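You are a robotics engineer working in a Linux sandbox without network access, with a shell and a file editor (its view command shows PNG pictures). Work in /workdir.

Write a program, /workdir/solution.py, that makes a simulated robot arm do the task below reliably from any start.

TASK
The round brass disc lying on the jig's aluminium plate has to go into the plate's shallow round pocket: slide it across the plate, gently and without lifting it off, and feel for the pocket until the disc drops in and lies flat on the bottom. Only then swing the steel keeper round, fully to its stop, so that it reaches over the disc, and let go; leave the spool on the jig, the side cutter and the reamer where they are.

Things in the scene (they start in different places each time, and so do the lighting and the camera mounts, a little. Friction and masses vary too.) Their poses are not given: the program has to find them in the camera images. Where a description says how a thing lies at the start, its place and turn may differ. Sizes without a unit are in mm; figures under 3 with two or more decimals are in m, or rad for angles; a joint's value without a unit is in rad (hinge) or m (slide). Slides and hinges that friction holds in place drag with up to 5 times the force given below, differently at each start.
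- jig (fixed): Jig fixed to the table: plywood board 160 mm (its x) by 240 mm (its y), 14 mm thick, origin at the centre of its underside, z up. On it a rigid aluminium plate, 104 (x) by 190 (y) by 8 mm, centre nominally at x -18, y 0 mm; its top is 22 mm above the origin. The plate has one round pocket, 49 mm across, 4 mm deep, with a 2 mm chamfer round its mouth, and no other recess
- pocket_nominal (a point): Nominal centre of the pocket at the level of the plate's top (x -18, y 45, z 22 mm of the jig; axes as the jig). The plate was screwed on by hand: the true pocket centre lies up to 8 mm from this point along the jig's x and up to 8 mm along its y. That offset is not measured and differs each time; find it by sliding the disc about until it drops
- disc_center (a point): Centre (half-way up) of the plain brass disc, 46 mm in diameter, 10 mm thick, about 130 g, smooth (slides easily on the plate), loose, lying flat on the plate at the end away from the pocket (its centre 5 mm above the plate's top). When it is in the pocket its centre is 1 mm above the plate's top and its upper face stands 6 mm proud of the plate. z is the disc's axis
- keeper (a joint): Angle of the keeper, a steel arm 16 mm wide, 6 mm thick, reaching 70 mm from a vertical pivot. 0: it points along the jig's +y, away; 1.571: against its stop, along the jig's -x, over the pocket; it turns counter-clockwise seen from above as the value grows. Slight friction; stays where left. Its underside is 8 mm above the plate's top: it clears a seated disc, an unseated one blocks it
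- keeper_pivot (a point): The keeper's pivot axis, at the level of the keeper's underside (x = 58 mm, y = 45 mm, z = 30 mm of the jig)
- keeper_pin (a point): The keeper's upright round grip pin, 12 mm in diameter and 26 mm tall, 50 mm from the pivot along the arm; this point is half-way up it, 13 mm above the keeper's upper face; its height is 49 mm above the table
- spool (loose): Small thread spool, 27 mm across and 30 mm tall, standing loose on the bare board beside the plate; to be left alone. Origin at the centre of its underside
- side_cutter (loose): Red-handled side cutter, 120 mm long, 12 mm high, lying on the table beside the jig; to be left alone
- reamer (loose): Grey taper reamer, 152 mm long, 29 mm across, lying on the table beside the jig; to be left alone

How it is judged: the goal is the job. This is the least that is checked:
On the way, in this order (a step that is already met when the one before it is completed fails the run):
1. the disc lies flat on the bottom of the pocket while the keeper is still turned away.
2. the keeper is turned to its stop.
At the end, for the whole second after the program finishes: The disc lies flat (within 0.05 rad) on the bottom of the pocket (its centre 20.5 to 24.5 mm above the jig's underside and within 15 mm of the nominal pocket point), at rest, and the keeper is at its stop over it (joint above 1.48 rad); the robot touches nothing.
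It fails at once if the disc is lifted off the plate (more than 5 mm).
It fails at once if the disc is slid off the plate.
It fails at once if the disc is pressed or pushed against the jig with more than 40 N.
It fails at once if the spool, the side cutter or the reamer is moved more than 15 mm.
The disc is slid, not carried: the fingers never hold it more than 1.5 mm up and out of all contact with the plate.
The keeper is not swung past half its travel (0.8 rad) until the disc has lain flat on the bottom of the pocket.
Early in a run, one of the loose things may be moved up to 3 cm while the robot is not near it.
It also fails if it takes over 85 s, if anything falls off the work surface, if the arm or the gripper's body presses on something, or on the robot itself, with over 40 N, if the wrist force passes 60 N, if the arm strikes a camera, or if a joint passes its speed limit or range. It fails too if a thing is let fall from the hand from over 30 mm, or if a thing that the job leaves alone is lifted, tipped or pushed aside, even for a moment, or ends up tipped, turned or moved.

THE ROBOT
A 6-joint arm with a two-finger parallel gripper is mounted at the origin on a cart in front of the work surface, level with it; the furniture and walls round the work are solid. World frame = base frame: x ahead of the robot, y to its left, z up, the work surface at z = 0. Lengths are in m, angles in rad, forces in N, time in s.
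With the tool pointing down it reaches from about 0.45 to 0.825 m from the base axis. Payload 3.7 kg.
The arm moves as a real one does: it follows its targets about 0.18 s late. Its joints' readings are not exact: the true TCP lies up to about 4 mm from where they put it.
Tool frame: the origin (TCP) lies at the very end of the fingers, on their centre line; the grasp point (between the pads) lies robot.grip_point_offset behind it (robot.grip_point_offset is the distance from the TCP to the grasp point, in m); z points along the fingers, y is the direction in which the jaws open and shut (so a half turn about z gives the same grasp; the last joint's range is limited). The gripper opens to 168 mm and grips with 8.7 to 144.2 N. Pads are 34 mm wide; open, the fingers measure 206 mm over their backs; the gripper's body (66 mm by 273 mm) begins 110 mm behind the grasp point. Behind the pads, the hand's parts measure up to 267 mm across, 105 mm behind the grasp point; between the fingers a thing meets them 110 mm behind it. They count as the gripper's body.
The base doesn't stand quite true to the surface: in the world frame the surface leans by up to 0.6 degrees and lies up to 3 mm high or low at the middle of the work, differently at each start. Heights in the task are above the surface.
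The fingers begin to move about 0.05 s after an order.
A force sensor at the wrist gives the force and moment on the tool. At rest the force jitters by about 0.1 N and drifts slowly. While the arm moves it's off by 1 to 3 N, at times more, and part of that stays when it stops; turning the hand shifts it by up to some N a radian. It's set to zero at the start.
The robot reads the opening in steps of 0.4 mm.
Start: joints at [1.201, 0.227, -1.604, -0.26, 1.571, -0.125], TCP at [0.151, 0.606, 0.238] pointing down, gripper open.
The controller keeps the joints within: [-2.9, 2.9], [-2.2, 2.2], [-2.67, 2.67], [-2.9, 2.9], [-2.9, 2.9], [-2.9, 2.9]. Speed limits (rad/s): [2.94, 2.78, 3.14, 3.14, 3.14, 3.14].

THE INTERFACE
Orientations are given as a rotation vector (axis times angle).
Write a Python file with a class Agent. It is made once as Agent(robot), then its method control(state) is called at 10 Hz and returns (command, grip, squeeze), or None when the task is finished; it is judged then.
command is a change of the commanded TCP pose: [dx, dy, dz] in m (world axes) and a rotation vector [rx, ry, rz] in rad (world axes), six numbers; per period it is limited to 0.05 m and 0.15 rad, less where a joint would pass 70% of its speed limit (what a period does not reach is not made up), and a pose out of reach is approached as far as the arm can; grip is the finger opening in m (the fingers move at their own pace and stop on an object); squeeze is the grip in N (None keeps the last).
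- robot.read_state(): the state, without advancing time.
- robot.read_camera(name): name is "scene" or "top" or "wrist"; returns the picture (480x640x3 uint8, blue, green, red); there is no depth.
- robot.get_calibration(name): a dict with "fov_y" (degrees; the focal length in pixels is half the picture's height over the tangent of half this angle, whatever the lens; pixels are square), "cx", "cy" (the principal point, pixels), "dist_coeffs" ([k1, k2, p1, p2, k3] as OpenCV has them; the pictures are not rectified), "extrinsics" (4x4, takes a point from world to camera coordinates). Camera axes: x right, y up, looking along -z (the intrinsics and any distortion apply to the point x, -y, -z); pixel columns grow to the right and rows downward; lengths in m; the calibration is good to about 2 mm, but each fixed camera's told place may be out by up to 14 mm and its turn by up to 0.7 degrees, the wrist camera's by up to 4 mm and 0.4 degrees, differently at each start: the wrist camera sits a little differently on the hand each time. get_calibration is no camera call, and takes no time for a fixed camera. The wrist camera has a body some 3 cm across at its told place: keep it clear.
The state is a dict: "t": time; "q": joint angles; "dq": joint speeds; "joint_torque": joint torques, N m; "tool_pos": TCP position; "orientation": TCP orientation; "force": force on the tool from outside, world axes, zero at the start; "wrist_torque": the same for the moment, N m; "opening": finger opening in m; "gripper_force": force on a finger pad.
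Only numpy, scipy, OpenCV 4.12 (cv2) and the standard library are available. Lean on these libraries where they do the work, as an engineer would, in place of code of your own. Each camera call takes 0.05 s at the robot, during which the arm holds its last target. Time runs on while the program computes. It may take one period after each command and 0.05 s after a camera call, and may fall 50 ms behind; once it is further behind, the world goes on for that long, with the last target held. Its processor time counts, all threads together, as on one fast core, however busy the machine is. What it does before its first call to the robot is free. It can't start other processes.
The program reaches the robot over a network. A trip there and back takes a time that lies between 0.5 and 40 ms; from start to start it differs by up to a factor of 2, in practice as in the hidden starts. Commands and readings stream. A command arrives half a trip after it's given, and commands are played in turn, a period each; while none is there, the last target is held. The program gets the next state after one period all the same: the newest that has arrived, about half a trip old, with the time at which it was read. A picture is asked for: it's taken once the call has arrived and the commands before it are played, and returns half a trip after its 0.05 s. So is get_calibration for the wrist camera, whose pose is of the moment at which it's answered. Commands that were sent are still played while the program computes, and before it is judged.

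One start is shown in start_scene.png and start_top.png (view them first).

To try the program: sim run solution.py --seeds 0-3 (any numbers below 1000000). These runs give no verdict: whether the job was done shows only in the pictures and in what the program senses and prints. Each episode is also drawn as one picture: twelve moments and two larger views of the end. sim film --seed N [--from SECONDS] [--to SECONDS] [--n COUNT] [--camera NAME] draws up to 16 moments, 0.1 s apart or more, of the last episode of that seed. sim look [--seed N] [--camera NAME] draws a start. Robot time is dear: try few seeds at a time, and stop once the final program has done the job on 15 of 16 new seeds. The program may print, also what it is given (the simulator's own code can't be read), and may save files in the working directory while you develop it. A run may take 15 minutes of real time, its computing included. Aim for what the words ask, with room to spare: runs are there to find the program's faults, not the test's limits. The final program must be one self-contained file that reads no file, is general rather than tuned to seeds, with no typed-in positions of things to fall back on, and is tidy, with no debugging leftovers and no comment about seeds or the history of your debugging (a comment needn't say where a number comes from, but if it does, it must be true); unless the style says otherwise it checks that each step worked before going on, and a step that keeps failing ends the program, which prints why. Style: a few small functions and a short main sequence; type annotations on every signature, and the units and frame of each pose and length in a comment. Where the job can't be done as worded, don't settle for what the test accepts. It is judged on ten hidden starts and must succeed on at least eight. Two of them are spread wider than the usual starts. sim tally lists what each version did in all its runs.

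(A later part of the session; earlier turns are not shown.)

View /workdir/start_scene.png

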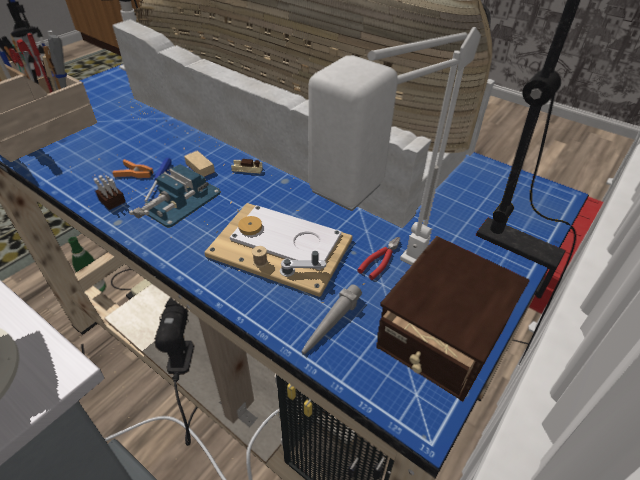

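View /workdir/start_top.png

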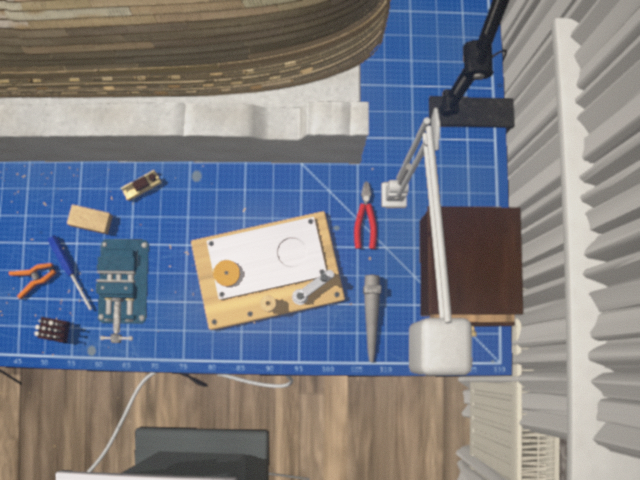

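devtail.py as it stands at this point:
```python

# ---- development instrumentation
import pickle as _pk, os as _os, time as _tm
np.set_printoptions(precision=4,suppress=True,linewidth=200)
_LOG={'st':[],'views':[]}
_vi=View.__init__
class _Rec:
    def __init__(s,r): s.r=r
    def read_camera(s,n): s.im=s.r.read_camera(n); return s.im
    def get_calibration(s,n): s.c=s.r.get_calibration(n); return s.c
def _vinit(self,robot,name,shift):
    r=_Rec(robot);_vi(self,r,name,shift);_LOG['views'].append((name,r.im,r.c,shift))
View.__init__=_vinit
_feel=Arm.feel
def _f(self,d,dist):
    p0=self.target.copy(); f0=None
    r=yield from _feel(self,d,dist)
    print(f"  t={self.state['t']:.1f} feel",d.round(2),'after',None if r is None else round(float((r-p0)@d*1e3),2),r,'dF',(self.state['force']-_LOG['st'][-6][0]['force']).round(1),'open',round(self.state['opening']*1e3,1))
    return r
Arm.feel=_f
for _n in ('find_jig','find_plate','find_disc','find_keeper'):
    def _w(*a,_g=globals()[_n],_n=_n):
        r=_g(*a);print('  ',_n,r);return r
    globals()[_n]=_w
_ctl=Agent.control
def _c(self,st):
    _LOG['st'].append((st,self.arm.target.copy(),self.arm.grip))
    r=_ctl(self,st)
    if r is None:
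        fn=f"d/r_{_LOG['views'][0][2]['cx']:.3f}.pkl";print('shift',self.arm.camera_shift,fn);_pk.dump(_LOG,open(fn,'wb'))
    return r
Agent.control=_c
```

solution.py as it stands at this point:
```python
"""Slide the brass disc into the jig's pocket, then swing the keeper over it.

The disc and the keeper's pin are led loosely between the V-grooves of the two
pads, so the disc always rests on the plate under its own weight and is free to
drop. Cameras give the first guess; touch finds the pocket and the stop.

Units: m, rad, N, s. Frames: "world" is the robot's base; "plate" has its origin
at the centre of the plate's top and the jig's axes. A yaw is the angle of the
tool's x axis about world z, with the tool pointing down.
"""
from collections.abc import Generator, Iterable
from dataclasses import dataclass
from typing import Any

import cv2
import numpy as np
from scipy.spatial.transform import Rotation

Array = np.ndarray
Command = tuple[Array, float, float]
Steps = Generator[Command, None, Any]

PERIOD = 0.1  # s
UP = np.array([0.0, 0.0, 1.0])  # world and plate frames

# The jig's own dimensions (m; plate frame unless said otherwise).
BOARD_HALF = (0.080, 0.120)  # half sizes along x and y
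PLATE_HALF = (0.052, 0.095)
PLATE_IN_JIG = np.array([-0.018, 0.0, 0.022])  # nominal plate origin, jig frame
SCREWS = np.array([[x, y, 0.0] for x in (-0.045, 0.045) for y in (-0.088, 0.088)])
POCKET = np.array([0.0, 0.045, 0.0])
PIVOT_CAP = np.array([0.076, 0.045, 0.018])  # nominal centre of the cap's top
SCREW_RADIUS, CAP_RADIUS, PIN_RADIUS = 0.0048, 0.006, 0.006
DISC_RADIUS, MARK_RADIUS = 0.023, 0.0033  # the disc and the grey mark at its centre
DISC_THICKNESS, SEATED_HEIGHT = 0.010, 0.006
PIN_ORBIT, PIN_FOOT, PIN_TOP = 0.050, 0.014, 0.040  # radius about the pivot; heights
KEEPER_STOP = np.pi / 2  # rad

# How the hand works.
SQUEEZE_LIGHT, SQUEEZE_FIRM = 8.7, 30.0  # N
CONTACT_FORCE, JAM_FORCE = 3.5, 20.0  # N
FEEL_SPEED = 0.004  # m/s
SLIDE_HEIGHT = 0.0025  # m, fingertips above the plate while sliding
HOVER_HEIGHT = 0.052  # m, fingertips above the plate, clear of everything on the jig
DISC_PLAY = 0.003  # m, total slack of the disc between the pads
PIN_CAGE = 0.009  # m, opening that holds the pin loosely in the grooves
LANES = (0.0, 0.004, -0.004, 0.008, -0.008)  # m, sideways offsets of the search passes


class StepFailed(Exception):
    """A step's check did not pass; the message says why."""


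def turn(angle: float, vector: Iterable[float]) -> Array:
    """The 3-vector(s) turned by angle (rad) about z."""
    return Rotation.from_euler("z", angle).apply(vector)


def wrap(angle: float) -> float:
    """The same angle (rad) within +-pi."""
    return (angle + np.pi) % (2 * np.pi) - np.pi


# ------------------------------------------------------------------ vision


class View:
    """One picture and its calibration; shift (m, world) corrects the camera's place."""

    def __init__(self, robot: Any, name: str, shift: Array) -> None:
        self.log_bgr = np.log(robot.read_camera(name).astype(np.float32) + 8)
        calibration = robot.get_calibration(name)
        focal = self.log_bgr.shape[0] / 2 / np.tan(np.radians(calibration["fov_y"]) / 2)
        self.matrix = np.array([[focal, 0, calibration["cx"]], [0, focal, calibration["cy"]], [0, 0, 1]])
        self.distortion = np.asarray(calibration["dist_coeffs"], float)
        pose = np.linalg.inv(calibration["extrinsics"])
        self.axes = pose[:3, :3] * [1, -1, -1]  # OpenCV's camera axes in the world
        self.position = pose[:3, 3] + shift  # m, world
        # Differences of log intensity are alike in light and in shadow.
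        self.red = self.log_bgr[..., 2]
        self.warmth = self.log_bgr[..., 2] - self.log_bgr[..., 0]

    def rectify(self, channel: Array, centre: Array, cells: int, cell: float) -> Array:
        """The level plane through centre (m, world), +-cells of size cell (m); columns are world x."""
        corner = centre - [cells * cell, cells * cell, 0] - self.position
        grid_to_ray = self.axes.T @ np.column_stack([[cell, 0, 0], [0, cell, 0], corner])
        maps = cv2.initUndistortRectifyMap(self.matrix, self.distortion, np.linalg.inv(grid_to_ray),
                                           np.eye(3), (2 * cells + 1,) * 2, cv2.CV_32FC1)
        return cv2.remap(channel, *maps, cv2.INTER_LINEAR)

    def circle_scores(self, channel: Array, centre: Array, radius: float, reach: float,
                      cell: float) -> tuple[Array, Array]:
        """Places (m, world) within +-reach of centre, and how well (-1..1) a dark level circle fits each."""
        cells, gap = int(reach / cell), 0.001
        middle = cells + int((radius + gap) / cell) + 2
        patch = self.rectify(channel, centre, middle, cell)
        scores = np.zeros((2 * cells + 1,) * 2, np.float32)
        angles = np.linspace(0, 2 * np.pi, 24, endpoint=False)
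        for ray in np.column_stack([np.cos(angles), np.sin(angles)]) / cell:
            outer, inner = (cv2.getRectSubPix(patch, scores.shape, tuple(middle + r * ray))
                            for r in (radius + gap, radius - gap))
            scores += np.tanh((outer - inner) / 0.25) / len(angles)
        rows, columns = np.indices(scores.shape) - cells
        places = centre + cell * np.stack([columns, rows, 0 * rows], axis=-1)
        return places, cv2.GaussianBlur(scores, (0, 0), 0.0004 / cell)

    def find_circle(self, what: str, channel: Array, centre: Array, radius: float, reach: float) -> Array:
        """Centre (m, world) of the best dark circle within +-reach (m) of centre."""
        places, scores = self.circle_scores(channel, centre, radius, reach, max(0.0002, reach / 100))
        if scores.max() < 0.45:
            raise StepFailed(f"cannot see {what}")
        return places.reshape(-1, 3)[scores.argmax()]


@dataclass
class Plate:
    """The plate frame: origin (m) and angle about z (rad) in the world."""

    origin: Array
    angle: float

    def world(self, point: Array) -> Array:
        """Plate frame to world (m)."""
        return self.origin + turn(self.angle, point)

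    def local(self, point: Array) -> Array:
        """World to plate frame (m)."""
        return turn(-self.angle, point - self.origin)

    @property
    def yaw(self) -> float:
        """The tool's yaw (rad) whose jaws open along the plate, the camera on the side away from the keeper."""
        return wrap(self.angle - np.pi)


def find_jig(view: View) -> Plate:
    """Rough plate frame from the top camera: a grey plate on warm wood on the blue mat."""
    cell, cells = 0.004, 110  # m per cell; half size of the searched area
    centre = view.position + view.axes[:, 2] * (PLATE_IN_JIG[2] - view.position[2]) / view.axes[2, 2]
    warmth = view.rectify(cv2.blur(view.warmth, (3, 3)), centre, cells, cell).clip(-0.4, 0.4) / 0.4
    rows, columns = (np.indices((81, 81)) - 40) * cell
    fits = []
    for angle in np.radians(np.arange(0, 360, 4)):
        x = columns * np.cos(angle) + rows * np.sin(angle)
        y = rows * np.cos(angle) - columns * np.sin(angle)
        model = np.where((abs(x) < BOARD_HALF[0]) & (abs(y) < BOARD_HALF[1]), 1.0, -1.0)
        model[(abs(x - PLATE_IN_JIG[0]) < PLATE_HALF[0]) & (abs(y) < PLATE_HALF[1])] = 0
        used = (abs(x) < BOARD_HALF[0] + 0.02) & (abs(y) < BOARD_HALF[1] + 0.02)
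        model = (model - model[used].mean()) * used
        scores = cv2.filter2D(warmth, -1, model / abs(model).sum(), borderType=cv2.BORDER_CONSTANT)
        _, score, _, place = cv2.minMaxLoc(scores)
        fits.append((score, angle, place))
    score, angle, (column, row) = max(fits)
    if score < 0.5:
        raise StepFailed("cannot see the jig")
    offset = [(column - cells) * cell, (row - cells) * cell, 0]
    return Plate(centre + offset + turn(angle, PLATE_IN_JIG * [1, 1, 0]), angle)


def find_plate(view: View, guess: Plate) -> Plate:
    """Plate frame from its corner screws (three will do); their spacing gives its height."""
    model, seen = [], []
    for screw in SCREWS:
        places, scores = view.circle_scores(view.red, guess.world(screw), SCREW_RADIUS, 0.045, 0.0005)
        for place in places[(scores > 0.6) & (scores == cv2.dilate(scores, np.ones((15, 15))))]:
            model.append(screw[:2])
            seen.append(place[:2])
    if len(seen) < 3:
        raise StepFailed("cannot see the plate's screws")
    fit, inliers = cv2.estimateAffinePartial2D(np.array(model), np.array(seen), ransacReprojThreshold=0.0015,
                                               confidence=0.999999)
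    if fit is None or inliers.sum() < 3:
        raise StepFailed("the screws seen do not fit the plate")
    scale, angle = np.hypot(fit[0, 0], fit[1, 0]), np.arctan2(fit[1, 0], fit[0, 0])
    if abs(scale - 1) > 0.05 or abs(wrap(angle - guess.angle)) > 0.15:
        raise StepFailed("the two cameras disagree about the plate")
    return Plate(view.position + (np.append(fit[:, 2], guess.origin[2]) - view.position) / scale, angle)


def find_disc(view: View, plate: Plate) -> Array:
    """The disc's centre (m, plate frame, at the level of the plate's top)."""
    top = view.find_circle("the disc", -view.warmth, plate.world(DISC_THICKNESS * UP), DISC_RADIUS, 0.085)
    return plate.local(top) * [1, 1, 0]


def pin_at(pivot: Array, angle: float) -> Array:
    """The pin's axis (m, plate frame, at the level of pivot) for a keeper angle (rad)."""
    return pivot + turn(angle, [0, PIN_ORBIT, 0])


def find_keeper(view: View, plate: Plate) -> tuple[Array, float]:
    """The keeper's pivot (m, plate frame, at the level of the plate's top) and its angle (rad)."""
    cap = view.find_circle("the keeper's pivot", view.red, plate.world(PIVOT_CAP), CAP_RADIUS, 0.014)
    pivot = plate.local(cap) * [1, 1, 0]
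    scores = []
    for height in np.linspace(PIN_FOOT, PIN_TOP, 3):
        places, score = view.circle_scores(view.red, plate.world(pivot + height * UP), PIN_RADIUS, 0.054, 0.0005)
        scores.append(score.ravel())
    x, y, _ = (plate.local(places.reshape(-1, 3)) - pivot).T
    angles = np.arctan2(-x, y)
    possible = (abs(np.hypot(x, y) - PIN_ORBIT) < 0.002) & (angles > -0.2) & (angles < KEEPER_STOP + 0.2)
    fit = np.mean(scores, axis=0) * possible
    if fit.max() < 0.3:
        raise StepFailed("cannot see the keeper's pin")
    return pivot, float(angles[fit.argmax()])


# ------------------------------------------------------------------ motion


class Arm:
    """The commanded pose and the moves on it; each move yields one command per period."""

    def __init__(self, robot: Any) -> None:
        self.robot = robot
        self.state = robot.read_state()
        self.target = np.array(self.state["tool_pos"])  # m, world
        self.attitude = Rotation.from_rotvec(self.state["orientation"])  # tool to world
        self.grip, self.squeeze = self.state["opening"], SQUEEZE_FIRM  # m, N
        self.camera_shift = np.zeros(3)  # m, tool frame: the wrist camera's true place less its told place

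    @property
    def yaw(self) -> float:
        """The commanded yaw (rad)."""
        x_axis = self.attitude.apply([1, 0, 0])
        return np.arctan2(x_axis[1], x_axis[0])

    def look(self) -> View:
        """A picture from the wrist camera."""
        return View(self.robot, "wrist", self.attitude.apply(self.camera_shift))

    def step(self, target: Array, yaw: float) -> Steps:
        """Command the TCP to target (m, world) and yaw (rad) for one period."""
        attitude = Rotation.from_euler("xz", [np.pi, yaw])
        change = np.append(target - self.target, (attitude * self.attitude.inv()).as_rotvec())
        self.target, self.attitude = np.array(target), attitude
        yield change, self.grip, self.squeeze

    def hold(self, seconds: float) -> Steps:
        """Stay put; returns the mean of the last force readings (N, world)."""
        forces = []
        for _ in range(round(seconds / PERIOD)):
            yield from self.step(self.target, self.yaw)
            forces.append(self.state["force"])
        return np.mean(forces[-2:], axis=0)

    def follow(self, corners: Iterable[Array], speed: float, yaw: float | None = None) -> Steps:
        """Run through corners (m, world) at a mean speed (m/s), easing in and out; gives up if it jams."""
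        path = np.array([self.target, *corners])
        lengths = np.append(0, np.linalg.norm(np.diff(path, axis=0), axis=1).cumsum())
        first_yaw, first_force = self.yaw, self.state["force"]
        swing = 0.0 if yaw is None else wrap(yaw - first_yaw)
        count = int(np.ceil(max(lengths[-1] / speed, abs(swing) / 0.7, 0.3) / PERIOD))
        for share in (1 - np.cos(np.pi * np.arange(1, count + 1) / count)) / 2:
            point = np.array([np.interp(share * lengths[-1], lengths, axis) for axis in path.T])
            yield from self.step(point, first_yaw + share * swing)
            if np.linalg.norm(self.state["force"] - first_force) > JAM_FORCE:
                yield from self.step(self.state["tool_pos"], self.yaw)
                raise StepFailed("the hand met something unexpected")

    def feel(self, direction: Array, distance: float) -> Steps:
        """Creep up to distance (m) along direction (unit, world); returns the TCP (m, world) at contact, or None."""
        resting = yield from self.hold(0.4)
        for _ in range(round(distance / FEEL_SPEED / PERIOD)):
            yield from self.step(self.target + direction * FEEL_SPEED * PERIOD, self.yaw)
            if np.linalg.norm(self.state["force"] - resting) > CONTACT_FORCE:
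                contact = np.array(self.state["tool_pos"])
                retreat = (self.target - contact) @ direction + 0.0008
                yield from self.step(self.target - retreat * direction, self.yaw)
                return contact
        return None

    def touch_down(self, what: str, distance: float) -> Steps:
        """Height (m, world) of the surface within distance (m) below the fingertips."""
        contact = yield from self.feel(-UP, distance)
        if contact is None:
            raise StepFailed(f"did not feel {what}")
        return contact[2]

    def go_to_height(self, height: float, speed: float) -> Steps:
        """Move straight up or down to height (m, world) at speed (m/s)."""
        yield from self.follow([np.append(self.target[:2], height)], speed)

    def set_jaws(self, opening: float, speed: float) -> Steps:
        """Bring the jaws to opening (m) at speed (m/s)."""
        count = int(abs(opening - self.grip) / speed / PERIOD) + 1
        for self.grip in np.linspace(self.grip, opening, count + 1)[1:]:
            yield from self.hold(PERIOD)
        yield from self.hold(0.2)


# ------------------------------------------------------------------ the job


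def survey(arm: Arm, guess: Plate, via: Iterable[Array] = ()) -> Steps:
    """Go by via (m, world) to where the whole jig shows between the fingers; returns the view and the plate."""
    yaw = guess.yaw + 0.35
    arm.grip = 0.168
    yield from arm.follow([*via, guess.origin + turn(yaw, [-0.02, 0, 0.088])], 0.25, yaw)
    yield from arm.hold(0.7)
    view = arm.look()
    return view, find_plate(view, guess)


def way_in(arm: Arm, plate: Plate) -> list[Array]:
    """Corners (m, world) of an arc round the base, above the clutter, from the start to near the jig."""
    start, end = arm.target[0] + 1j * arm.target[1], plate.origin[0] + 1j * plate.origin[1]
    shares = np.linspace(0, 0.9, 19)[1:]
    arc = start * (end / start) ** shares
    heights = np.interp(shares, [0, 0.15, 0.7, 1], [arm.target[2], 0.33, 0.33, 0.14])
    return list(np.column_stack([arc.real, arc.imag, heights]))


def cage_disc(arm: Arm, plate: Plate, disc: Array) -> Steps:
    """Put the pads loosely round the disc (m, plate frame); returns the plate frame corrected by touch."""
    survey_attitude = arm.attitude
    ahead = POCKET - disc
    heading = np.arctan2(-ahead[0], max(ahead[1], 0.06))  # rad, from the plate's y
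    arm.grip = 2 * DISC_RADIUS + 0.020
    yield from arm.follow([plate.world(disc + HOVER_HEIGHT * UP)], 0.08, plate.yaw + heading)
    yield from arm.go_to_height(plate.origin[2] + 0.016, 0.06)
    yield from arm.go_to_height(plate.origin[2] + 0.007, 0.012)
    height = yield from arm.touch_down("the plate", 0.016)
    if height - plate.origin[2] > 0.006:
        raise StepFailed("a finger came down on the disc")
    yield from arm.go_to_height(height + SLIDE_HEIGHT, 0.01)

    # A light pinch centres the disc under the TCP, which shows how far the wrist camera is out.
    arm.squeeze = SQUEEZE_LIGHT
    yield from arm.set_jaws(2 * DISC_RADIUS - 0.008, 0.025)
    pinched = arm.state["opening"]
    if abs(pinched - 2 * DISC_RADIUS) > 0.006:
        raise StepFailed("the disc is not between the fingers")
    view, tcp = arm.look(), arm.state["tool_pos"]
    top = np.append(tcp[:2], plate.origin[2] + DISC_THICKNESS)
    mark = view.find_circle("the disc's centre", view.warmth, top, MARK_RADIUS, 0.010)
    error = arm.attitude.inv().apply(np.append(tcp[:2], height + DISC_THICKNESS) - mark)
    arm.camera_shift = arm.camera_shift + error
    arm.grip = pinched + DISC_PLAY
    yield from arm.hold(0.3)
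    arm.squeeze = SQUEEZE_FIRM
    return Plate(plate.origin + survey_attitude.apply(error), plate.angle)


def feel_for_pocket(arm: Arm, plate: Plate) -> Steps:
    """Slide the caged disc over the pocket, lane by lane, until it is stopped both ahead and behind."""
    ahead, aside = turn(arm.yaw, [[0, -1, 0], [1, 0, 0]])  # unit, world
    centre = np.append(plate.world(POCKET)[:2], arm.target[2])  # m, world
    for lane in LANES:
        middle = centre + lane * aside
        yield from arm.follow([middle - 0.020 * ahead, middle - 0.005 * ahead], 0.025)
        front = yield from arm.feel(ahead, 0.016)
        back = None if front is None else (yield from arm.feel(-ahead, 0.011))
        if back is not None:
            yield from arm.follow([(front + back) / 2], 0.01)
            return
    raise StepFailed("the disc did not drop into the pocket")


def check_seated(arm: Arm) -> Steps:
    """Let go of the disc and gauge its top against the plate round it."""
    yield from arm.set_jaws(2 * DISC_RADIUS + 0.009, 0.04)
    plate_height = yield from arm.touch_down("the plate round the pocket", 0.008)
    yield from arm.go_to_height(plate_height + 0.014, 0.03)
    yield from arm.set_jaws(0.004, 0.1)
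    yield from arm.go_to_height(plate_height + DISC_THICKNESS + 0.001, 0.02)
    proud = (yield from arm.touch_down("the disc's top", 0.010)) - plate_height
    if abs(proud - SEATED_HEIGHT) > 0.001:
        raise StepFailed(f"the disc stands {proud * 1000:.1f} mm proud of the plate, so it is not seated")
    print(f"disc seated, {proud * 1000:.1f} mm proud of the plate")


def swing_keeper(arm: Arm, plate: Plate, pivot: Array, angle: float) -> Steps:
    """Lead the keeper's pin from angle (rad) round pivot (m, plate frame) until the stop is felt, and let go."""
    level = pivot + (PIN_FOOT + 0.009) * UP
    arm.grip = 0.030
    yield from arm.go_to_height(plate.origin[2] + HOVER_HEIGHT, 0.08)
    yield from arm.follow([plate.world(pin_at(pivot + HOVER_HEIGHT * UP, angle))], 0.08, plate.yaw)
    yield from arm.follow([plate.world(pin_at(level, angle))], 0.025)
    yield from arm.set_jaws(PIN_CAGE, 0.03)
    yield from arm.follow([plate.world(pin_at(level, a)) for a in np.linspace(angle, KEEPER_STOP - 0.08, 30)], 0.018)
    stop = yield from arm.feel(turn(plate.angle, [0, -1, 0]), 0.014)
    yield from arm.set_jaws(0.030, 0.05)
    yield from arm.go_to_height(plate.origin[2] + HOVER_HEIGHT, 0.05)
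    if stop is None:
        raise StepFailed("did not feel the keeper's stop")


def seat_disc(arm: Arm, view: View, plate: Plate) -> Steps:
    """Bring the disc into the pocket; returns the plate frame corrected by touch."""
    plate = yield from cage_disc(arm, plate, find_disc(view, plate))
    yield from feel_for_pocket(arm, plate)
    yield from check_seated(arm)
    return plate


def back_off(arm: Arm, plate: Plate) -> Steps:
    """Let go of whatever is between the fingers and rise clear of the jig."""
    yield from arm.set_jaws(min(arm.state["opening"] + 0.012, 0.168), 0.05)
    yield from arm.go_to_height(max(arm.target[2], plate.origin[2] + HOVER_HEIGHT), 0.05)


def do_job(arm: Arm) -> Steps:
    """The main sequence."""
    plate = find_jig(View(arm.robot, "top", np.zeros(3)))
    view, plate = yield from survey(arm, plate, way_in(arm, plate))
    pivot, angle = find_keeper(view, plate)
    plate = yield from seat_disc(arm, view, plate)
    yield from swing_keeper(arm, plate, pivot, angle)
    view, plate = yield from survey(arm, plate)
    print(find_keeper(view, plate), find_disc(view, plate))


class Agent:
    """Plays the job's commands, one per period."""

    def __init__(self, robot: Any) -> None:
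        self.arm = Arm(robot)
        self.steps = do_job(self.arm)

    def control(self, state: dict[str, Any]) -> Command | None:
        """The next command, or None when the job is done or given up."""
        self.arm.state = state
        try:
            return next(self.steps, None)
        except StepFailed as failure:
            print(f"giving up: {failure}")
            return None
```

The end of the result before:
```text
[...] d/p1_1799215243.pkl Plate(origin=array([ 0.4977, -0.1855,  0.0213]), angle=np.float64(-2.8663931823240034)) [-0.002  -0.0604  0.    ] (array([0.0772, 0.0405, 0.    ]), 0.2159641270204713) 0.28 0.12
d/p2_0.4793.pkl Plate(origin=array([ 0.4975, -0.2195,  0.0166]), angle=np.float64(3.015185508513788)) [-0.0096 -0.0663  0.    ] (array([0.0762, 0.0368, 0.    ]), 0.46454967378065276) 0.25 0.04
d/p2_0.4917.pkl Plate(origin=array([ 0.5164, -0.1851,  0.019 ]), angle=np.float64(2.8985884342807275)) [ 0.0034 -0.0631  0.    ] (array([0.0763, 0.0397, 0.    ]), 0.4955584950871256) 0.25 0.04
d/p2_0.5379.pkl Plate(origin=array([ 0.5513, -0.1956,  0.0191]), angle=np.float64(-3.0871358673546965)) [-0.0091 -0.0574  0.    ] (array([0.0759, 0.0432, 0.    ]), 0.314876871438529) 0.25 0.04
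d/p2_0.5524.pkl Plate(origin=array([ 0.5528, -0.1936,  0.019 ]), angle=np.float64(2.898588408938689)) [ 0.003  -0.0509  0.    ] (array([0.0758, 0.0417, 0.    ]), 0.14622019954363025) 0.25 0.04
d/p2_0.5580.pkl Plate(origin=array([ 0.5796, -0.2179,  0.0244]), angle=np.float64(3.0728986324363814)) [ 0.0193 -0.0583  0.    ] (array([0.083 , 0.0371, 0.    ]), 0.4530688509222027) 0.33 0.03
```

```bash
cd /workdir; cat solution.py devtail.py > dev.py; sim run dev.py --seeds 1
```

```text
seed 1: ran (33.68 s, 0.23 s of it while the program computed)
  peaks (forces smoothed over 0.04 s; joint_speed as a share of its limit): {'wrist_N': 31.96, 'joint_speed': 0.25}
  printed:
       find_jig Plate(origin=array([ 0.4877, -0.1717,  0.022 ]), angle=np.float64(3.420845333908886))
       find_plate Plate(origin=array([ 0.4947, -0.1898,  0.0205]), angle=np.float64(-2.8632677478320865))
       find_keeper (array([0.0778, 0.0397, 0.    ]), 0.20857432605356271)
       find_disc [-0.0027 -0.062   0.    ]
      t=10.2 feel [-0. -0. -1.] after 7.01 [ 0.4804 -0.1294  0.0205] dF [-4.6  3.  11.4] open 65.8
      t=19.3 feel [ 0.25 -0.97  0.  ] after 7.9 [ 0.5088 -0.2373  0.0229] dF [-2.3  4.7  3.4] open 48.6
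      t=21.4 feel [-0.25  0.97 -0.  ] after 5.63 [ 0.5071 -0.2311  0.0232] dF [ 1.2 -2.6 -0. ] open 48.6
      t=23.5 feel [-0. -0. -1.] after 2.2 [ 0.5085 -0.2343  0.0209] dF [-6.9  3.7 16.5] open 55.0
      t=27.2 feel [-0. -0. -1.] after 5.26 [ 0.5082 -0.2342  0.0266] dF [-2.3  1.4 10.1] open 4.1
    disc seated, 5.7 mm proud of the plate
    giving up: the hand met something unexpected
    shift [-0.0002  0.0016  0.    ] d/r_313.344.pkl
seed 1 drawn, picture: /workdir/pics/film_8_1.png
1 run
```

```bash
cd /workdir; cat > tr.py <<'E'
import pickle,sys,numpy as np
np.set_printoptions(precision=1,suppress=True,linewidth=200)
L=pickle.load(open(sys.argv[1],'rb'))
for s,t,g in L['st']:
    if float(sys.argv[2])<=s['t']<=float(sys.argv[3]): print(f"{s['t']:.1f}",t*1e3,s['tool_pos']*1e3,s['force'],round(g*1e3,1),round(s['opening']*1e3,1),round(s['gripper_force'],1))
E
python3 tr.py d/r_313.344.pkl 11 13.5;echo; python3 tr.py d/r_313.344.pkl 18.5 21.8; echo; python3 tr.py d/r_313.344.pkl 30.5 40
```

View /workdir/pics/film_8_1.png

```text
11.1 [ 480.3 -129.5   23. ] [ 480.1 -129.3   22.9] [-1.1  0.1 -0. ] 52.0 53.5 0.0
11.2 [ 480.3 -129.5   23. ] [ 480.2 -129.4   23. ] [-1.1  0.1 -0. ] 49.7 51.2 0.0
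11.3 [ 480.3 -129.5   23. ] [ 480.3 -129.4   23.1] [-1.5 -0.7 -0.1] 47.3 48.6 0.1
11.4 [ 480.3 -129.5   23. ] [ 480.3 -129.4   23.1] [-0.8 -0.3 -0.2] 45.0 46.4 0.2
11.5 [ 480.3 -129.5   23. ] [ 480.3 -129.4   23.1] [-1.4 -0.4 -0.2] 42.7 45.6 8.7
11.6 [ 480.3 -129.5   23. ] [ 480.3 -129.4   23.1] [-1.2 -0.5 -0.3] 40.3 45.6 8.7
11.7 [ 480.3 -129.5   23. ] [ 480.3 -129.3   23.1] [-1.2 -0.5 -0.3] 38.0 45.6 8.7
11.8 [ 480.3 -129.5   23. ] [ 480.3 -129.3   23.1] [-1.3 -0.3 -0.3] 38.0 45.6 8.7
11.9 [ 480.3 -129.5   23. ] [ 480.3 -129.3   23.1] [-1.3 -0.4 -0.3] 38.0 45.6 8.7
12.1 [ 480.3 -129.5   23. ] [ 480.3 -129.3   23.1] [-1.1 -0.4 -0.2] 48.6 46.8 0.0
12.2 [ 480.3 -129.5   23. ] [ 480.3 -129.2   23.1] [-1.3 -0.3 -0.1] 48.6 48.2 0.0
12.3 [ 480.3 -129.5   23. ] [ 480.3 -129.2   23.1] [-1.2 -0.2 -0.2] 48.6 48.6 0.0
12.4 [ 480.3 -129.6   23. ] [ 480.3 -129.2   23.1] [-1.3 -0.2 -0.2] 48.6 48.6 0.0
12.5 [ 480.4 -130.1   23. ] [ 480.5 -129.3   23.2] [-1.3 -0.1  0.3] 48.6 48.6 0.0
12.6 [ 480.6 -130.8   23. ] [ 480.6 -129.4   23.3] [-1.3  0.1  0.4] 48.6 48.6 0.0
12.7 [ 480.9 -131.7   23. ] [ 480.9 -129.9   23.5] [-1.5  0.4  0.7] 48.6 48.6 0.0
12.8 [ 481.2 -133.    23. ] [ 481.2 -130.8   23.7] [-2.2  0.1  0.6] 48.6 48.6 0.1
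12.9 [ 481.6 -134.5   23. ] [ 481.3 -131.9   23.6] [-1.4  0.6  0.1] 48.6 48.6 0.2
13.0 [ 482.  -136.2   23. ] [ 481.5 -133.1   23.3] [-1.4  0.7  0.4] 48.6 48.6 0.2
13.1 [ 482.6 -138.2   23. ] [ 481.8 -134.7   23.2] [-1.5  0.5  0.4] 48.6 48.6 0.2
13.2 [ 483.1 -140.4   23. ] [ 482.3 -136.5   23.1] [-1.8  0.9  0.8] 48.6 48.6 0.2
13.3 [ 483.8 -142.9   23. ] [ 482.8 -138.5   23.1] [-1.1  1.3  0.3] 48.6 48.6 0.2
13.4 [ 484.5 -145.5   23. ] [ 483.4 -140.8   23.1] [-1.3  0.8  0.7] 48.6 48.6 0.2
13.5 [ 485.2 -148.4   23. ] [ 484.1 -143.2   23.1] [-1.5  0.3  0.7] 48.6 48.6 0.2

18.6 [ 508.3 -236.3   23. ] [ 508.2 -235.4   23.1] [-2.   0.2  0.3] 48.6 48.6 0.2
18.7 [ 508.4 -236.7   23. ] [ 508.3 -235.8   23.1] [-1.4  0.1  0. ] 48.6 48.6 0.2
18.8 [ 508.5 -237.    23. ] [ 508.4 -236.2   23.1] [-1.4  0.5  0. ] 48.6 48.6 0.2
18.9 [ 508.6 -237.4   23. ] [ 508.5 -236.6   23.1] [-1.4  0.1  0.2] 48.6 48.6 0.2
19.0 [ 508.7 -237.8   23. ] [ 508.6 -237.    23.1] [-1.5  0.2  0.1] 48.6 48.6 0.3
19.1 [ 508.8 -238.2   23. ] [ 508.6 -237.2   23. ] [-2.3  2.6  1.4] 48.6 48.6 1.6
19.2 [ 508.9 -238.6   23. ] [ 508.8 -237.3   22.9] [-3.5  4.1  2.7] 48.6 48.6 2.5
19.3 [ 508.4 -236.6   23. ] [ 508.9 -237.3   22.9] [-3.7  5.2  3.4] 48.6 48.6 3.2
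19.4 [ 508.4 -236.6   23. ] [ 508.9 -237.3   22.9] [-3.4  5.2  3.1] 48.6 48.6 3.0
19.5 [ 508.4 -236.6   23. ] [ 508.7 -237.1   22.7] [-1.9  1.8  1.2] 48.6 48.6 1.2
19.6 [ 508.4 -236.6   23. ] [ 508.5 -237.1   22.7] [-1.5  0.9  0.3] 48.6 48.6 0.7
19.7 [ 508.4 -236.6   23. ] [ 508.3 -237.    22.9] [-1.9  0.2 -0.2] 48.6 48.6 0.2
19.8 [ 508.3 -236.2   23. ] [ 508.3 -237.    23. ] [-1.7 -0.4 -0.3] 48.6 48.6 0.0
19.9 [ 508.2 -235.8   23. ] [ 508.3 -236.7   23.1] [-1.5 -0.5 -0.2] 48.6 48.6 0.0
20.0 [ 508.1 -235.4   23. ] [ 508.2 -236.2   23.1] [-1.5 -0.1  0.1] 48.6 48.6 0.0
20.1 [ 508. -235.   23.] [ 508.1 -235.8   23.1] [-2.  -0.4  0. ] 48.6 48.6 0.0
20.2 [ 507.9 -234.6   23. ] [ 508.  -235.4   23.1] [-1.7  0.  -0.1] 48.6 48.6 0.0
20.3 [ 507.8 -234.2   23. ] [ 507.9 -235.    23.1] [-1.4  0.  -0.3] 48.6 48.6 0.0
20.4 [ 507.7 -233.9   23. ] [ 507.8 -234.6   23.1] [-1.6 -0.2 -0.2] 48.6 48.6 0.0
20.5 [ 507.6 -233.5   23. ] [ 507.7 -234.2   23.1] [-1.2 -0.5 -0.5] 48.6 48.6 0.2
20.6 [ 507.5 -233.1   23. ] [ 507.6 -233.8   23.1] [-1.2 -0.7 -0.2] 48.6 48.6 0.2
20.7 [ 507.4 -232.7   23. ] [ 507.6 -233.4   23.1] [-1.3 -0.8  0. ] 48.6 48.6 0.2
20.8 [ 507.3 -232.3   23. ] [ 507.5 -232.9   23.1] [-1.5 -0.9  0.3] 48.6 48.6 0.2
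20.9 [ 507.2 -231.9   23. ] [ 507.4 -232.5   23.1] [-1.5 -1.1 -0. ] 48.6 48.6 0.2
21.0 [ 507.1 -231.5   23. ] [ 507.3 -232.1   23.1] [-1.3 -0.6  0.1] 48.6 48.6 0.2
21.1 [ 507.  -231.1   23. ] [ 507.2 -231.7   23.1] [-1.4 -0.7  0.2] 48.6 48.6 0.2
21.2 [ 506.9 -230.8   23. ] [ 507.1 -231.3   23.1] [-1.2 -0.7 -0.1] 48.6 48.6 0.2
21.3 [ 506.8 -230.4   23. ] [ 507.1 -231.1   23.2] [-0.4 -2.6 -0.5] 48.6 48.6 1.2
21.4 [ 507.2 -231.9   23. ] [ 507.1 -230.9   23.4] [-0.3 -3.7 -0. ] 48.6 48.6 1.8
21.5 [ 507.4 -232.5   23. ] [ 507.2 -230.9   23.4] [-0.6 -3.6 -0.1] 48.6 48.6 1.8
21.6 [ 507.7 -233.6   23. ] [ 507.3 -231.1   23.5] [-1.  -1.3 -0.2] 48.6 48.6 0.5
21.7 [ 507.9 -234.2   23.1] [ 507.6 -231.7   23.3] [-1.5 -0.1  0.4] 48.6 48.6 0.0
21.8 [ 507.9 -234.2   23.1] [ 507.9 -232.8   23.2] [-1.2 -0.2  0.2] 51.8 50.1 0.0

30.6 [ 455.  -295.    43.5] [ 455.1 -294.9   43.8] [-1.3  0.4 -0. ] 15.0 16.8 0.0
30.7 [ 455.  -295.    43.5] [ 455.1 -294.9   43.7] [-1.3  0.6  0. ] 12.0 13.8 0.0
30.8 [ 455.  -295.    43.5] [ 455.1 -295.    43.8] [ 0.2 -2.7 -2.9] 9.0 11.6 28.7
30.9 [ 455.  -295.    43.5] [ 455.1 -295.1   43.7] [ 0.4 -2.2 -1.2] 9.0 11.6 30.0
31.0 [ 455.  -295.    43.5] [ 455.1 -295.1   43.7] [ 0.5 -2.1 -1.1] 9.0 11.6 30.0
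31.1 [ 455.1 -294.9   43.5] [ 455.1 -295.1   43.7] [ 0.6 -2.  -1. ] 9.0 11.6 30.0
31.2 [ 455.4 -294.8   43.5] [ 455.1 -295.1   43.7] [ 0.5 -2.1 -1.2] 9.0 11.6 30.0
31.3 [ 455.9 -294.5   43.5] [ 455.1 -295.1   43.7] [ 0.8 -2.8  0.8] 9.0 11.6 30.0
31.4 [ 456.7 -294.1   43.5] [ 455.2 -295.1   43.7] [-1.  -3.1  2.9] 9.0 11.6 30.0
31.5 [ 457.6 -293.5   43.5] [ 455.6 -294.9   43.6] [-2.4 -4.2  3.5] 9.0 11.6 30.0
31.6 [ 458.7 -292.8   43.5] [ 456.2 -294.6   43.6] [-4.4 -5.4  3.9] 9.0 11.6 30.0
31.7 [ 459.9 -292.    43.5] [ 456.9 -294.3   43.6] [-5.7 -6.   4.4] 9.0 11.6 30.0
31.8 [ 461.3 -291.    43.5] [ 457.9 -293.8   43.6] [-4.5 -7.8  2.5] 9.0 11.6 30.0
31.9 [ 462.8 -289.8   43.5] [ 459.1 -293.2   43.7] [-3.4 -9.6  1.1] 9.0 11.6 30.0
32.0 [ 464.4 -288.5   43.5] [ 460.5 -292.5   43.7] [ -1.8 -11.4  -1.7] 9.0 11.6 30.0
32.1 [ 466.  -287.    43.5] [ 461.9 -291.6   43.8] [  1.  -14.9  -5. ] 9.0 11.6 30.0
32.2 [ 467.7 -285.4   43.5] [ 463.5 -290.6   43.9] [  3.4 -17.9  -8.1] 9.0 11.6 30.0
32.3 [ 469.4 -283.5   43.5] [ 465.3 -289.4   44. ] [  7.1 -22.1 -12.5] 9.0 11.6 30.0
32.4 [ 465.3 -289.4   44. ] [ 467.  -288.1   44.2] [ 11.9 -24.  -17.5] 9.0 11.6 30.0
```

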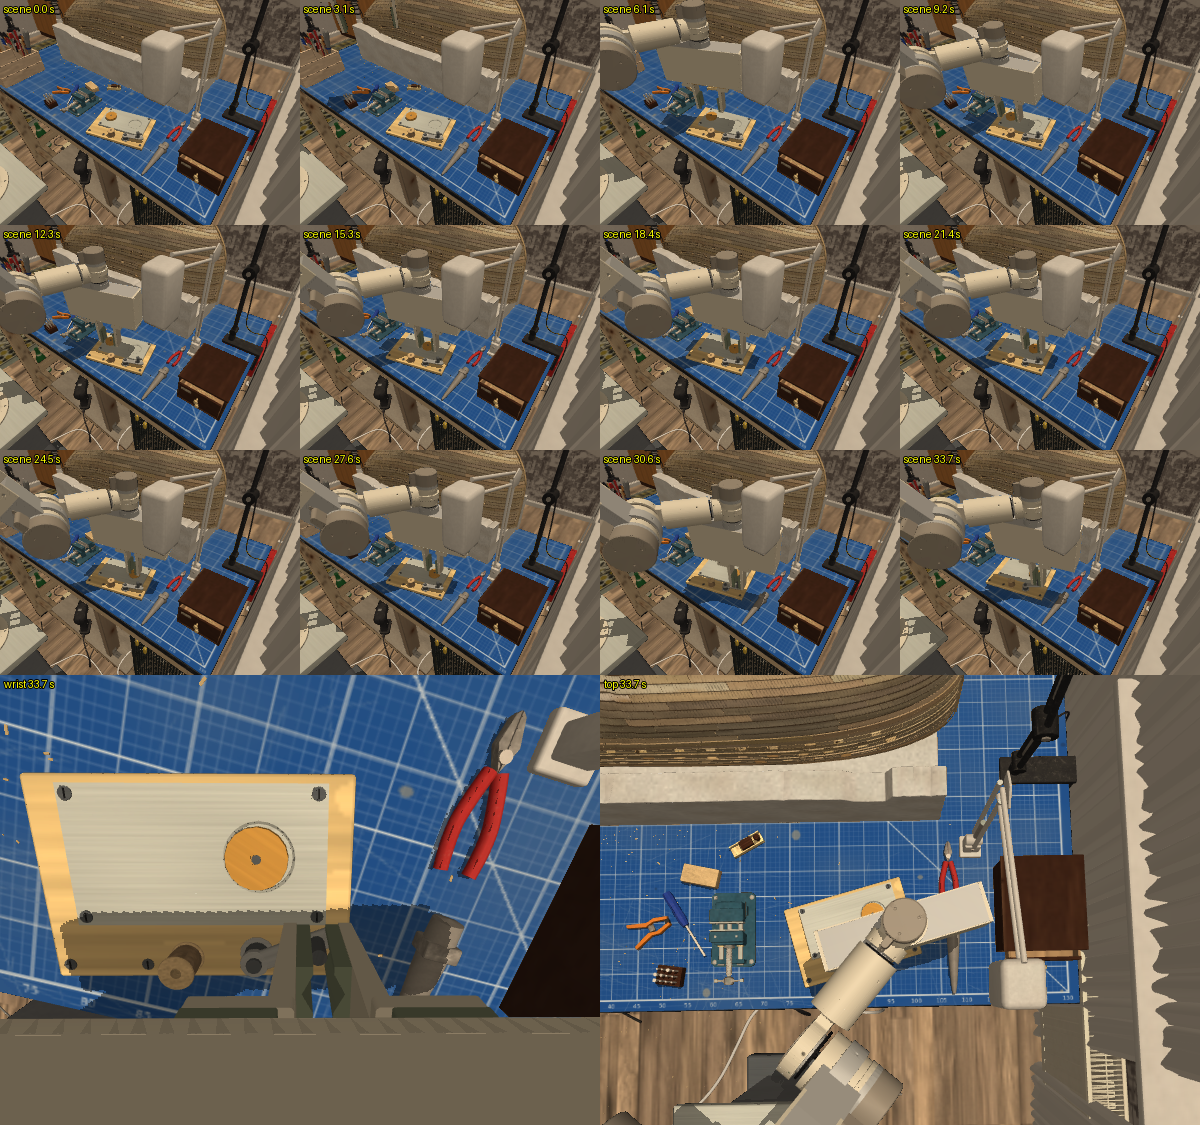

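```bash
cd /workdir; python3 - <<'E'
s=open('solution.py').read()
s=s.replace('''The disc and the keeper's pin are led loosely between the V-grooves of the two
pads, so the disc always rests on the plate under its own weight and is free to
drop. Cameras give the first guess; touch finds the pocket and the stop.
''','''The disc is led loosely between the two pads, so it always rests on the plate
under its own weight and is free to drop; the keeper is pushed round by its pin.
Cameras give the first guess; touch finds the pocket and the keeper's stop.
''')
s=s.replace("import Generator, Iterable","import Callable, Generator, Iterable")
s=s.replace("FEEL_SPEED = 0.004","FEEL_SPEED = 0.003").replace("HOVER_HEIGHT = 0.052","HOVER_HEIGHT = 0.050")
s=s.replace('''PIN_CAGE = 0.009  # m, opening that holds the pin loosely in the grooves
''','''PIN_PLAY = 0.020  # m, total slack of the keeper's pin between the pads
SURVEY_SLANTS = (0.35, 0.1)  # rad, the hand's yaw from the plate's for looking, one per try
''')
s=s.replace('''def pin_at(pivot: Array, angle: float) -> Array:
    """The pin's axis (m, plate frame, at the level of pivot) for a keeper angle (rad)."""
    return pivot + turn(angle, [0, PIN_ORBIT, 0])


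''','''def find_disc_mark(view: View, guess: Array) -> Array:
    """The mark at the centre of the disc's top (m, world), at the level of guess (m, world) and near it."""
    return view.find_circle("the disc's centre", view.warmth, guess, MARK_RADIUS, 0.012)


''')
s=s.replace("# m, tool frame: the wrist camera's true place less its told place","# m, tool frame: correction to the wrist camera's told place")
s=s[:s.index("def survey(")]+'''def survey_pose(plate: Plate, slant: float) -> tuple[Array, float]:
    """TCP (m, world) and yaw (rad) from which the whole jig shows between the open fingers."""
    yaw = plate.yaw + slant
    return plate.origin + turn(yaw, [-0.02, 0, 0.088]), yaw


def go_to_jig(arm: Arm, plate: Plate) -> Steps:
    """Swing round the base, above the clutter, to the survey pose."""
    goal, yaw = survey_pose(plate, SURVEY_SLANTS[0])
    start, end = complex(*arm.target[:2]), complex(*goal[:2])  # m, world x + iy
    shares = np.linspace(0, 1, 21)
    arc = start * (end / start) ** shares
    heights = np.interp(shares, [0, 0.15, 0.7, 1], [arm.target[2], 0.33, 0.33, goal[2]])  # m, world
    yield from arm.follow(np.column_stack([arc.real, arc.imag, heights])[1:], 0.28, yaw)


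def survey(arm: Arm, guess: Plate, slant: float) -> Steps:
    """Look at the jig with the hand turned by slant (rad); returns the view and the plate frame."""
    goal, yaw = survey_pose(guess, slant)
    arm.grip = 0.168
    yield from arm.follow([goal], 0.1, yaw)
    yield from arm.hold(0.6)
    view = arm.look()
    return view, find_plate(view, guess)


def pinch_disc(arm: Arm) -> Steps:
    """Close lightly on the disc, which centres it between the jaws."""
    arm.squeeze = SQUEEZE_LIGHT
    yield from arm.set_jaws(2 * DISC_RADIUS - 0.005, 0.025)
    if abs(arm.state["opening"] - 2 * DISC_RADIUS) > 0.002:
        raise StepFailed("the disc is not between the fingers")


def loosen_disc(arm: Arm) -> Steps:
    """Open from the pinch just enough to leave the disc free."""
    yield from arm.set_jaws(arm.state["opening"] + DISC_PLAY, 0.1)
    arm.squeeze = SQUEEZE_FIRM


def cage_disc(arm: Arm, plate: Plate, disc: Array) -> Steps:
    """Put the pads loosely round the disc (m, plate frame); returns the plate frame corrected by touch."""
    survey_attitude = arm.attitude
    way = POCKET - disc  # m, plate frame
    heading = np.arctan2(-way[0], max(way[1], 0.06))  # rad, from the plate's y
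    arm.grip = 2 * DISC_RADIUS + 0.020
    yield from arm.follow([plate.world(disc + HOVER_HEIGHT * UP)], 0.08, plate.yaw + heading)
    yield from arm.go_to_height(plate.origin[2] + 0.016, 0.06)
    yield from arm.go_to_height(plate.origin[2] + 0.006, 0.012)
    height = yield from arm.touch_down("the plate", 0.014)
    if height - plate.origin[2] > 0.006:
        raise StepFailed("a finger came down on the disc")
    yield from arm.go_to_height(height + SLIDE_HEIGHT, 0.01)

    # With the disc pinched and the plate touched, what the camera sees is tied to what the hand feels.
    yield from pinch_disc(arm)
    tcp = arm.state["tool_pos"]
    seen = find_disc_mark(arm.look(), np.append(tcp[:2], plate.origin[2] + DISC_THICKNESS))
    error = arm.attitude.inv().apply(np.append(tcp[:2], height + DISC_THICKNESS) - seen)  # m, tool frame
    arm.camera_shift = arm.camera_shift + error
    yield from loosen_disc(arm)
    return Plate(plate.origin + survey_attitude.apply(error), plate.angle)


def feel_for_pocket(arm: Arm, plate: Plate) -> Steps:
    """Slide the caged disc over the pocket, lane by lane, until it is stopped both ahead and behind."""
    ahead, aside = turn(arm.yaw, [[0, -1, 0], [1, 0, 0]])  # unit, world
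    pocket, run_up = plate.world(POCKET), 0.022  # m, world; m
    for lane in LANES:
        yield from arm.follow([arm.target + ((pocket - arm.target) @ ahead - run_up) * ahead], 0.03)
        yield from arm.hold(0.3)
        disc = find_disc_mark(arm.look(), np.append(arm.target[:2], pocket[2] + DISC_THICKNESS))
        off_lane = (pocket - disc) @ aside + lane  # m
        if abs(off_lane) > 0.001:
            yield from pinch_disc(arm)
            yield from arm.follow([arm.target + off_lane * aside], 0.015)
            yield from arm.hold(0.2)
            yield from loosen_disc(arm)
        yield from arm.follow([arm.target + (run_up - 0.002) * ahead], 0.012)
        front = yield from arm.feel(ahead, 0.012)
        back = None if front is None else (yield from arm.feel(-ahead, 0.010))
        if back is not None:
            yield from arm.follow([(front + back) / 2], 0.01)
            return
    raise StepFailed("the disc did not drop into the pocket")


def check_seated(arm: Arm) -> Steps:
    """Let go of the disc and gauge its top against the plate round it."""
    yield from arm.set_jaws(2 * DISC_RADIUS + 0.009, 0.04)
    plate_height = yield from arm.touch_down("the plate round the pocket", 0.008)
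    yield from arm.go_to_height(plate_height + 0.014, 0.03)
    yield from arm.set_jaws(0.004, 0.1)
    yield from arm.go_to_height(plate_height + DISC_THICKNESS + 0.001, 0.02)
    proud = (yield from arm.touch_down("the disc's top", 0.010)) - plate_height  # m
    if abs(proud - SEATED_HEIGHT) > 0.001:
        raise StepFailed(f"the disc stands {proud * 1000:.1f} mm proud of the plate, so it is not seated")
    print(f"disc seated, {proud * 1000:.1f} mm proud of the plate")


def swing_keeper(arm: Arm, plate: Plate, pivot: Array, angle: float) -> Steps:
    """Push the keeper from angle (rad) round pivot (m, plate frame) until its stop is felt, and let go."""

    def pose(keeper_angle: float, lead: float, height: float) -> tuple[Array, float]:
        """TCP (m, world) lead (m) ahead of the pin and height (m) over the plate; yaw (rad) square to its path."""
        tcp = plate.world(pivot + turn(keeper_angle, [-lead, PIN_ORBIT, height]))
        return tcp, plate.yaw + keeper_angle - KEEPER_STOP

    height, lead = PIN_FOOT + 0.012, PIN_PLAY / 2  # m
    arm.grip = 2 * PIN_RADIUS + PIN_PLAY
    above, yaw = pose(angle, 0, HOVER_HEIGHT)
    yield from arm.go_to_height(above[2], 0.08)
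    yield from arm.follow([above], 0.08, yaw)
    yield from arm.go_to_height(plate.origin[2] + height, 0.025)
    yield from arm.follow([pose(angle, lead, height)[0]], 0.012)
    last = max(angle, KEEPER_STOP - 0.12)  # rad, from where the stop is felt for
    arc = [pose(a, lead, height) for a in np.linspace(angle, last, 30)]
    yield from arm.follow([tcp for tcp, _ in arc[1:]], 0.018, arc[-1][1])
    onward = turn(plate.angle, [0, -1, 0])  # unit, world
    if (yield from arm.feel(onward, 0.016)) is None:
        raise StepFailed("did not feel the keeper's stop")
    yield from arm.follow([arm.target - lead * onward], 0.03)


def rise_clear(arm: Arm, plate: Plate) -> Steps:
    """Lift the fingertips straight up, above everything on the jig."""
    yield from arm.go_to_height(max(arm.target[2], plate.origin[2] + HOVER_HEIGHT), 0.06)


def check_disc_in_pocket(view: View, plate: Plate) -> None:
    """The disc must be seen concentric with the pocket."""
    if np.linalg.norm(find_disc(view, plate, SEATED_HEIGHT) - POCKET) > 0.004:
        raise StepFailed("the disc is not seen in the pocket")


def seat_disc(arm: Arm, plate: Plate, slant: float) -> Steps:
    """Bring the disc into the pocket and make sure that it lies on the bottom."""
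    view, plate = yield from survey(arm, plate, slant)
    plate = yield from cage_disc(arm, plate, find_disc(view, plate, DISC_THICKNESS))
    yield from feel_for_pocket(arm, plate)
    yield from check_seated(arm)
    yield from rise_clear(arm, plate)
    return plate


def close_keeper(arm: Arm, plate: Plate, slant: float) -> Steps:
    """Swing the keeper over the seated disc and make sure that it stays at its stop."""
    view, plate = yield from survey(arm, plate, slant)
    check_disc_in_pocket(view, plate)
    yield from swing_keeper(arm, plate, *find_keeper(view, plate))
    yield from rise_clear(arm, plate)
    view, plate = yield from survey(arm, plate, slant)
    _, angle = find_keeper(view, plate)
    if angle < KEEPER_STOP - 0.06:
        raise StepFailed(f"the keeper stands at {angle:.2f} rad, short of its stop")
    print(f"keeper at its stop, seen at {angle:.2f} rad")
    return plate


def with_retry(stage: Callable[[Arm, Plate, float], Steps], arm: Arm, plate: Plate) -> Steps:
    """Run a stage, again from another viewpoint if it fails; returns its plate frame."""
    for slant in SURVEY_SLANTS:
        try:
            return (yield from stage(arm, plate, slant))
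        except StepFailed as failure:
            print(f"{stage.__name__}: {failure}")
            yield from arm.set_jaws(min(arm.state["opening"] + 0.010, 0.168), 0.05)
            yield from rise_clear(arm, plate)
    raise StepFailed(f"{stage.__name__} keeps failing")


def do_job(arm: Arm) -> Steps:
    """The main sequence."""
    plate = find_jig(View(arm.robot, "top", np.zeros(3)))
    yield from go_to_jig(arm, plate)
    plate = yield from with_retry(seat_disc, arm, plate)
    yield from with_retry(close_keeper, arm, plate)


'''+s[s.index("class Agent"):]
s=s.replace('''def find_disc(view: View, plate: Plate) -> Array:
    """The disc's centre (m, plate frame, at the level of the plate's top)."""
    top = view.find_circle("the disc", -view.warmth, plate.world(DISC_THICKNESS * UP)''','''def find_disc(view: View, plate: Plate, proud: float) -> Array:
    """The centre (m, plate frame, at z = 0) of the disc, whose top stands proud (m) of the plate."""
    top = view.find_circle("the disc", -view.warmth, plate.world(proud * UP)''')
open('solution.py','w').write(s)
t=open('devtail.py').read().replace("'find_keeper')","'find_keeper','find_disc_mark')")
open('devtail.py','w').write(t)
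E
cat solution.py devtail.py > dev.py; sim run dev.py --seeds 1
```

```text
seed 1: ran (45.67 s, 0.15 s of it while the program computed)
  peaks (forces smoothed over 0.04 s; joint_speed as a share of its limit): {'wrist_N': 11.0, 'joint_speed': 0.3}
  printed:
       find_jig Plate(origin=array([ 0.4877, -0.1717,  0.022 ]), angle=np.float64(3.420845333908886))
       find_plate Plate(origin=array([ 0.4948, -0.1899,  0.0208]), angle=np.float64(-2.8641342848162665))
       find_disc [-0.0026 -0.062   0.    ]
      t=10.4 feel [-0. -0. -1.] after 6.31 [ 0.4805 -0.1295  0.0204] dF [-3.5  3.2 10.5] open 65.8
       find_disc_mark [ 0.4803 -0.1279  0.0308]
       find_disc_mark [ 0.5014 -0.212   0.0304]
      t=19.8 feel [ 0.25 -0.97  0.  ] after 4.71 [ 0.5083 -0.2373  0.023 ] dF [-1.7  4.2  2.2] open 48.6
      t=22.4 feel [-0.25  0.97 -0.  ] after 5.59 [ 0.5067 -0.2311  0.0233] dF [ 0.9 -3.8 -0. ] open 48.6
      t=24.7 feel [-0. -0. -1.] after 2.23 [ 0.508  -0.2343  0.0209] dF [-4.1  2.6  9.7] open 55.0
      t=28.8 feel [-0. -0. -1.] after 5.25 [ 0.5076 -0.2341  0.0266] dF [-1.8  1.   6.3] open 4.1
    disc seated, 5.8 mm proud of the plate
       find_plate Plate(origin=array([ 0.4954, -0.1913,  0.0208]), angle=np.float64(-2.8644494228666213))
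       find_disc [-0.0011  0.0427  0.    ]
       find_keeper (array([0.0778, 0.0397, 0.    ]), 0.2329825096286375)
      t=42.2 feel [-0.27  0.96  0.  ] after 6.49 [ 0.4775 -0.2269  0.047 ] dF [ 3.3 -4.2 -3.3] open 32.2
       find_plate Plate(origin=array([ 0.4953, -0.1912,  0.0208]), angle=np.float64(-2.8626618653223477))
       find_keeper (array([0.0776, 0.0398, 0.    ]), 1.5491892534985399)
    keeper at its stop, seen at 1.55 rad
    shift [-0.0004  0.0015  0.0003] d/r_313.344.pkl
seed 1 drawn, picture: /workdir/pics/film_9_1.png
1 run
```

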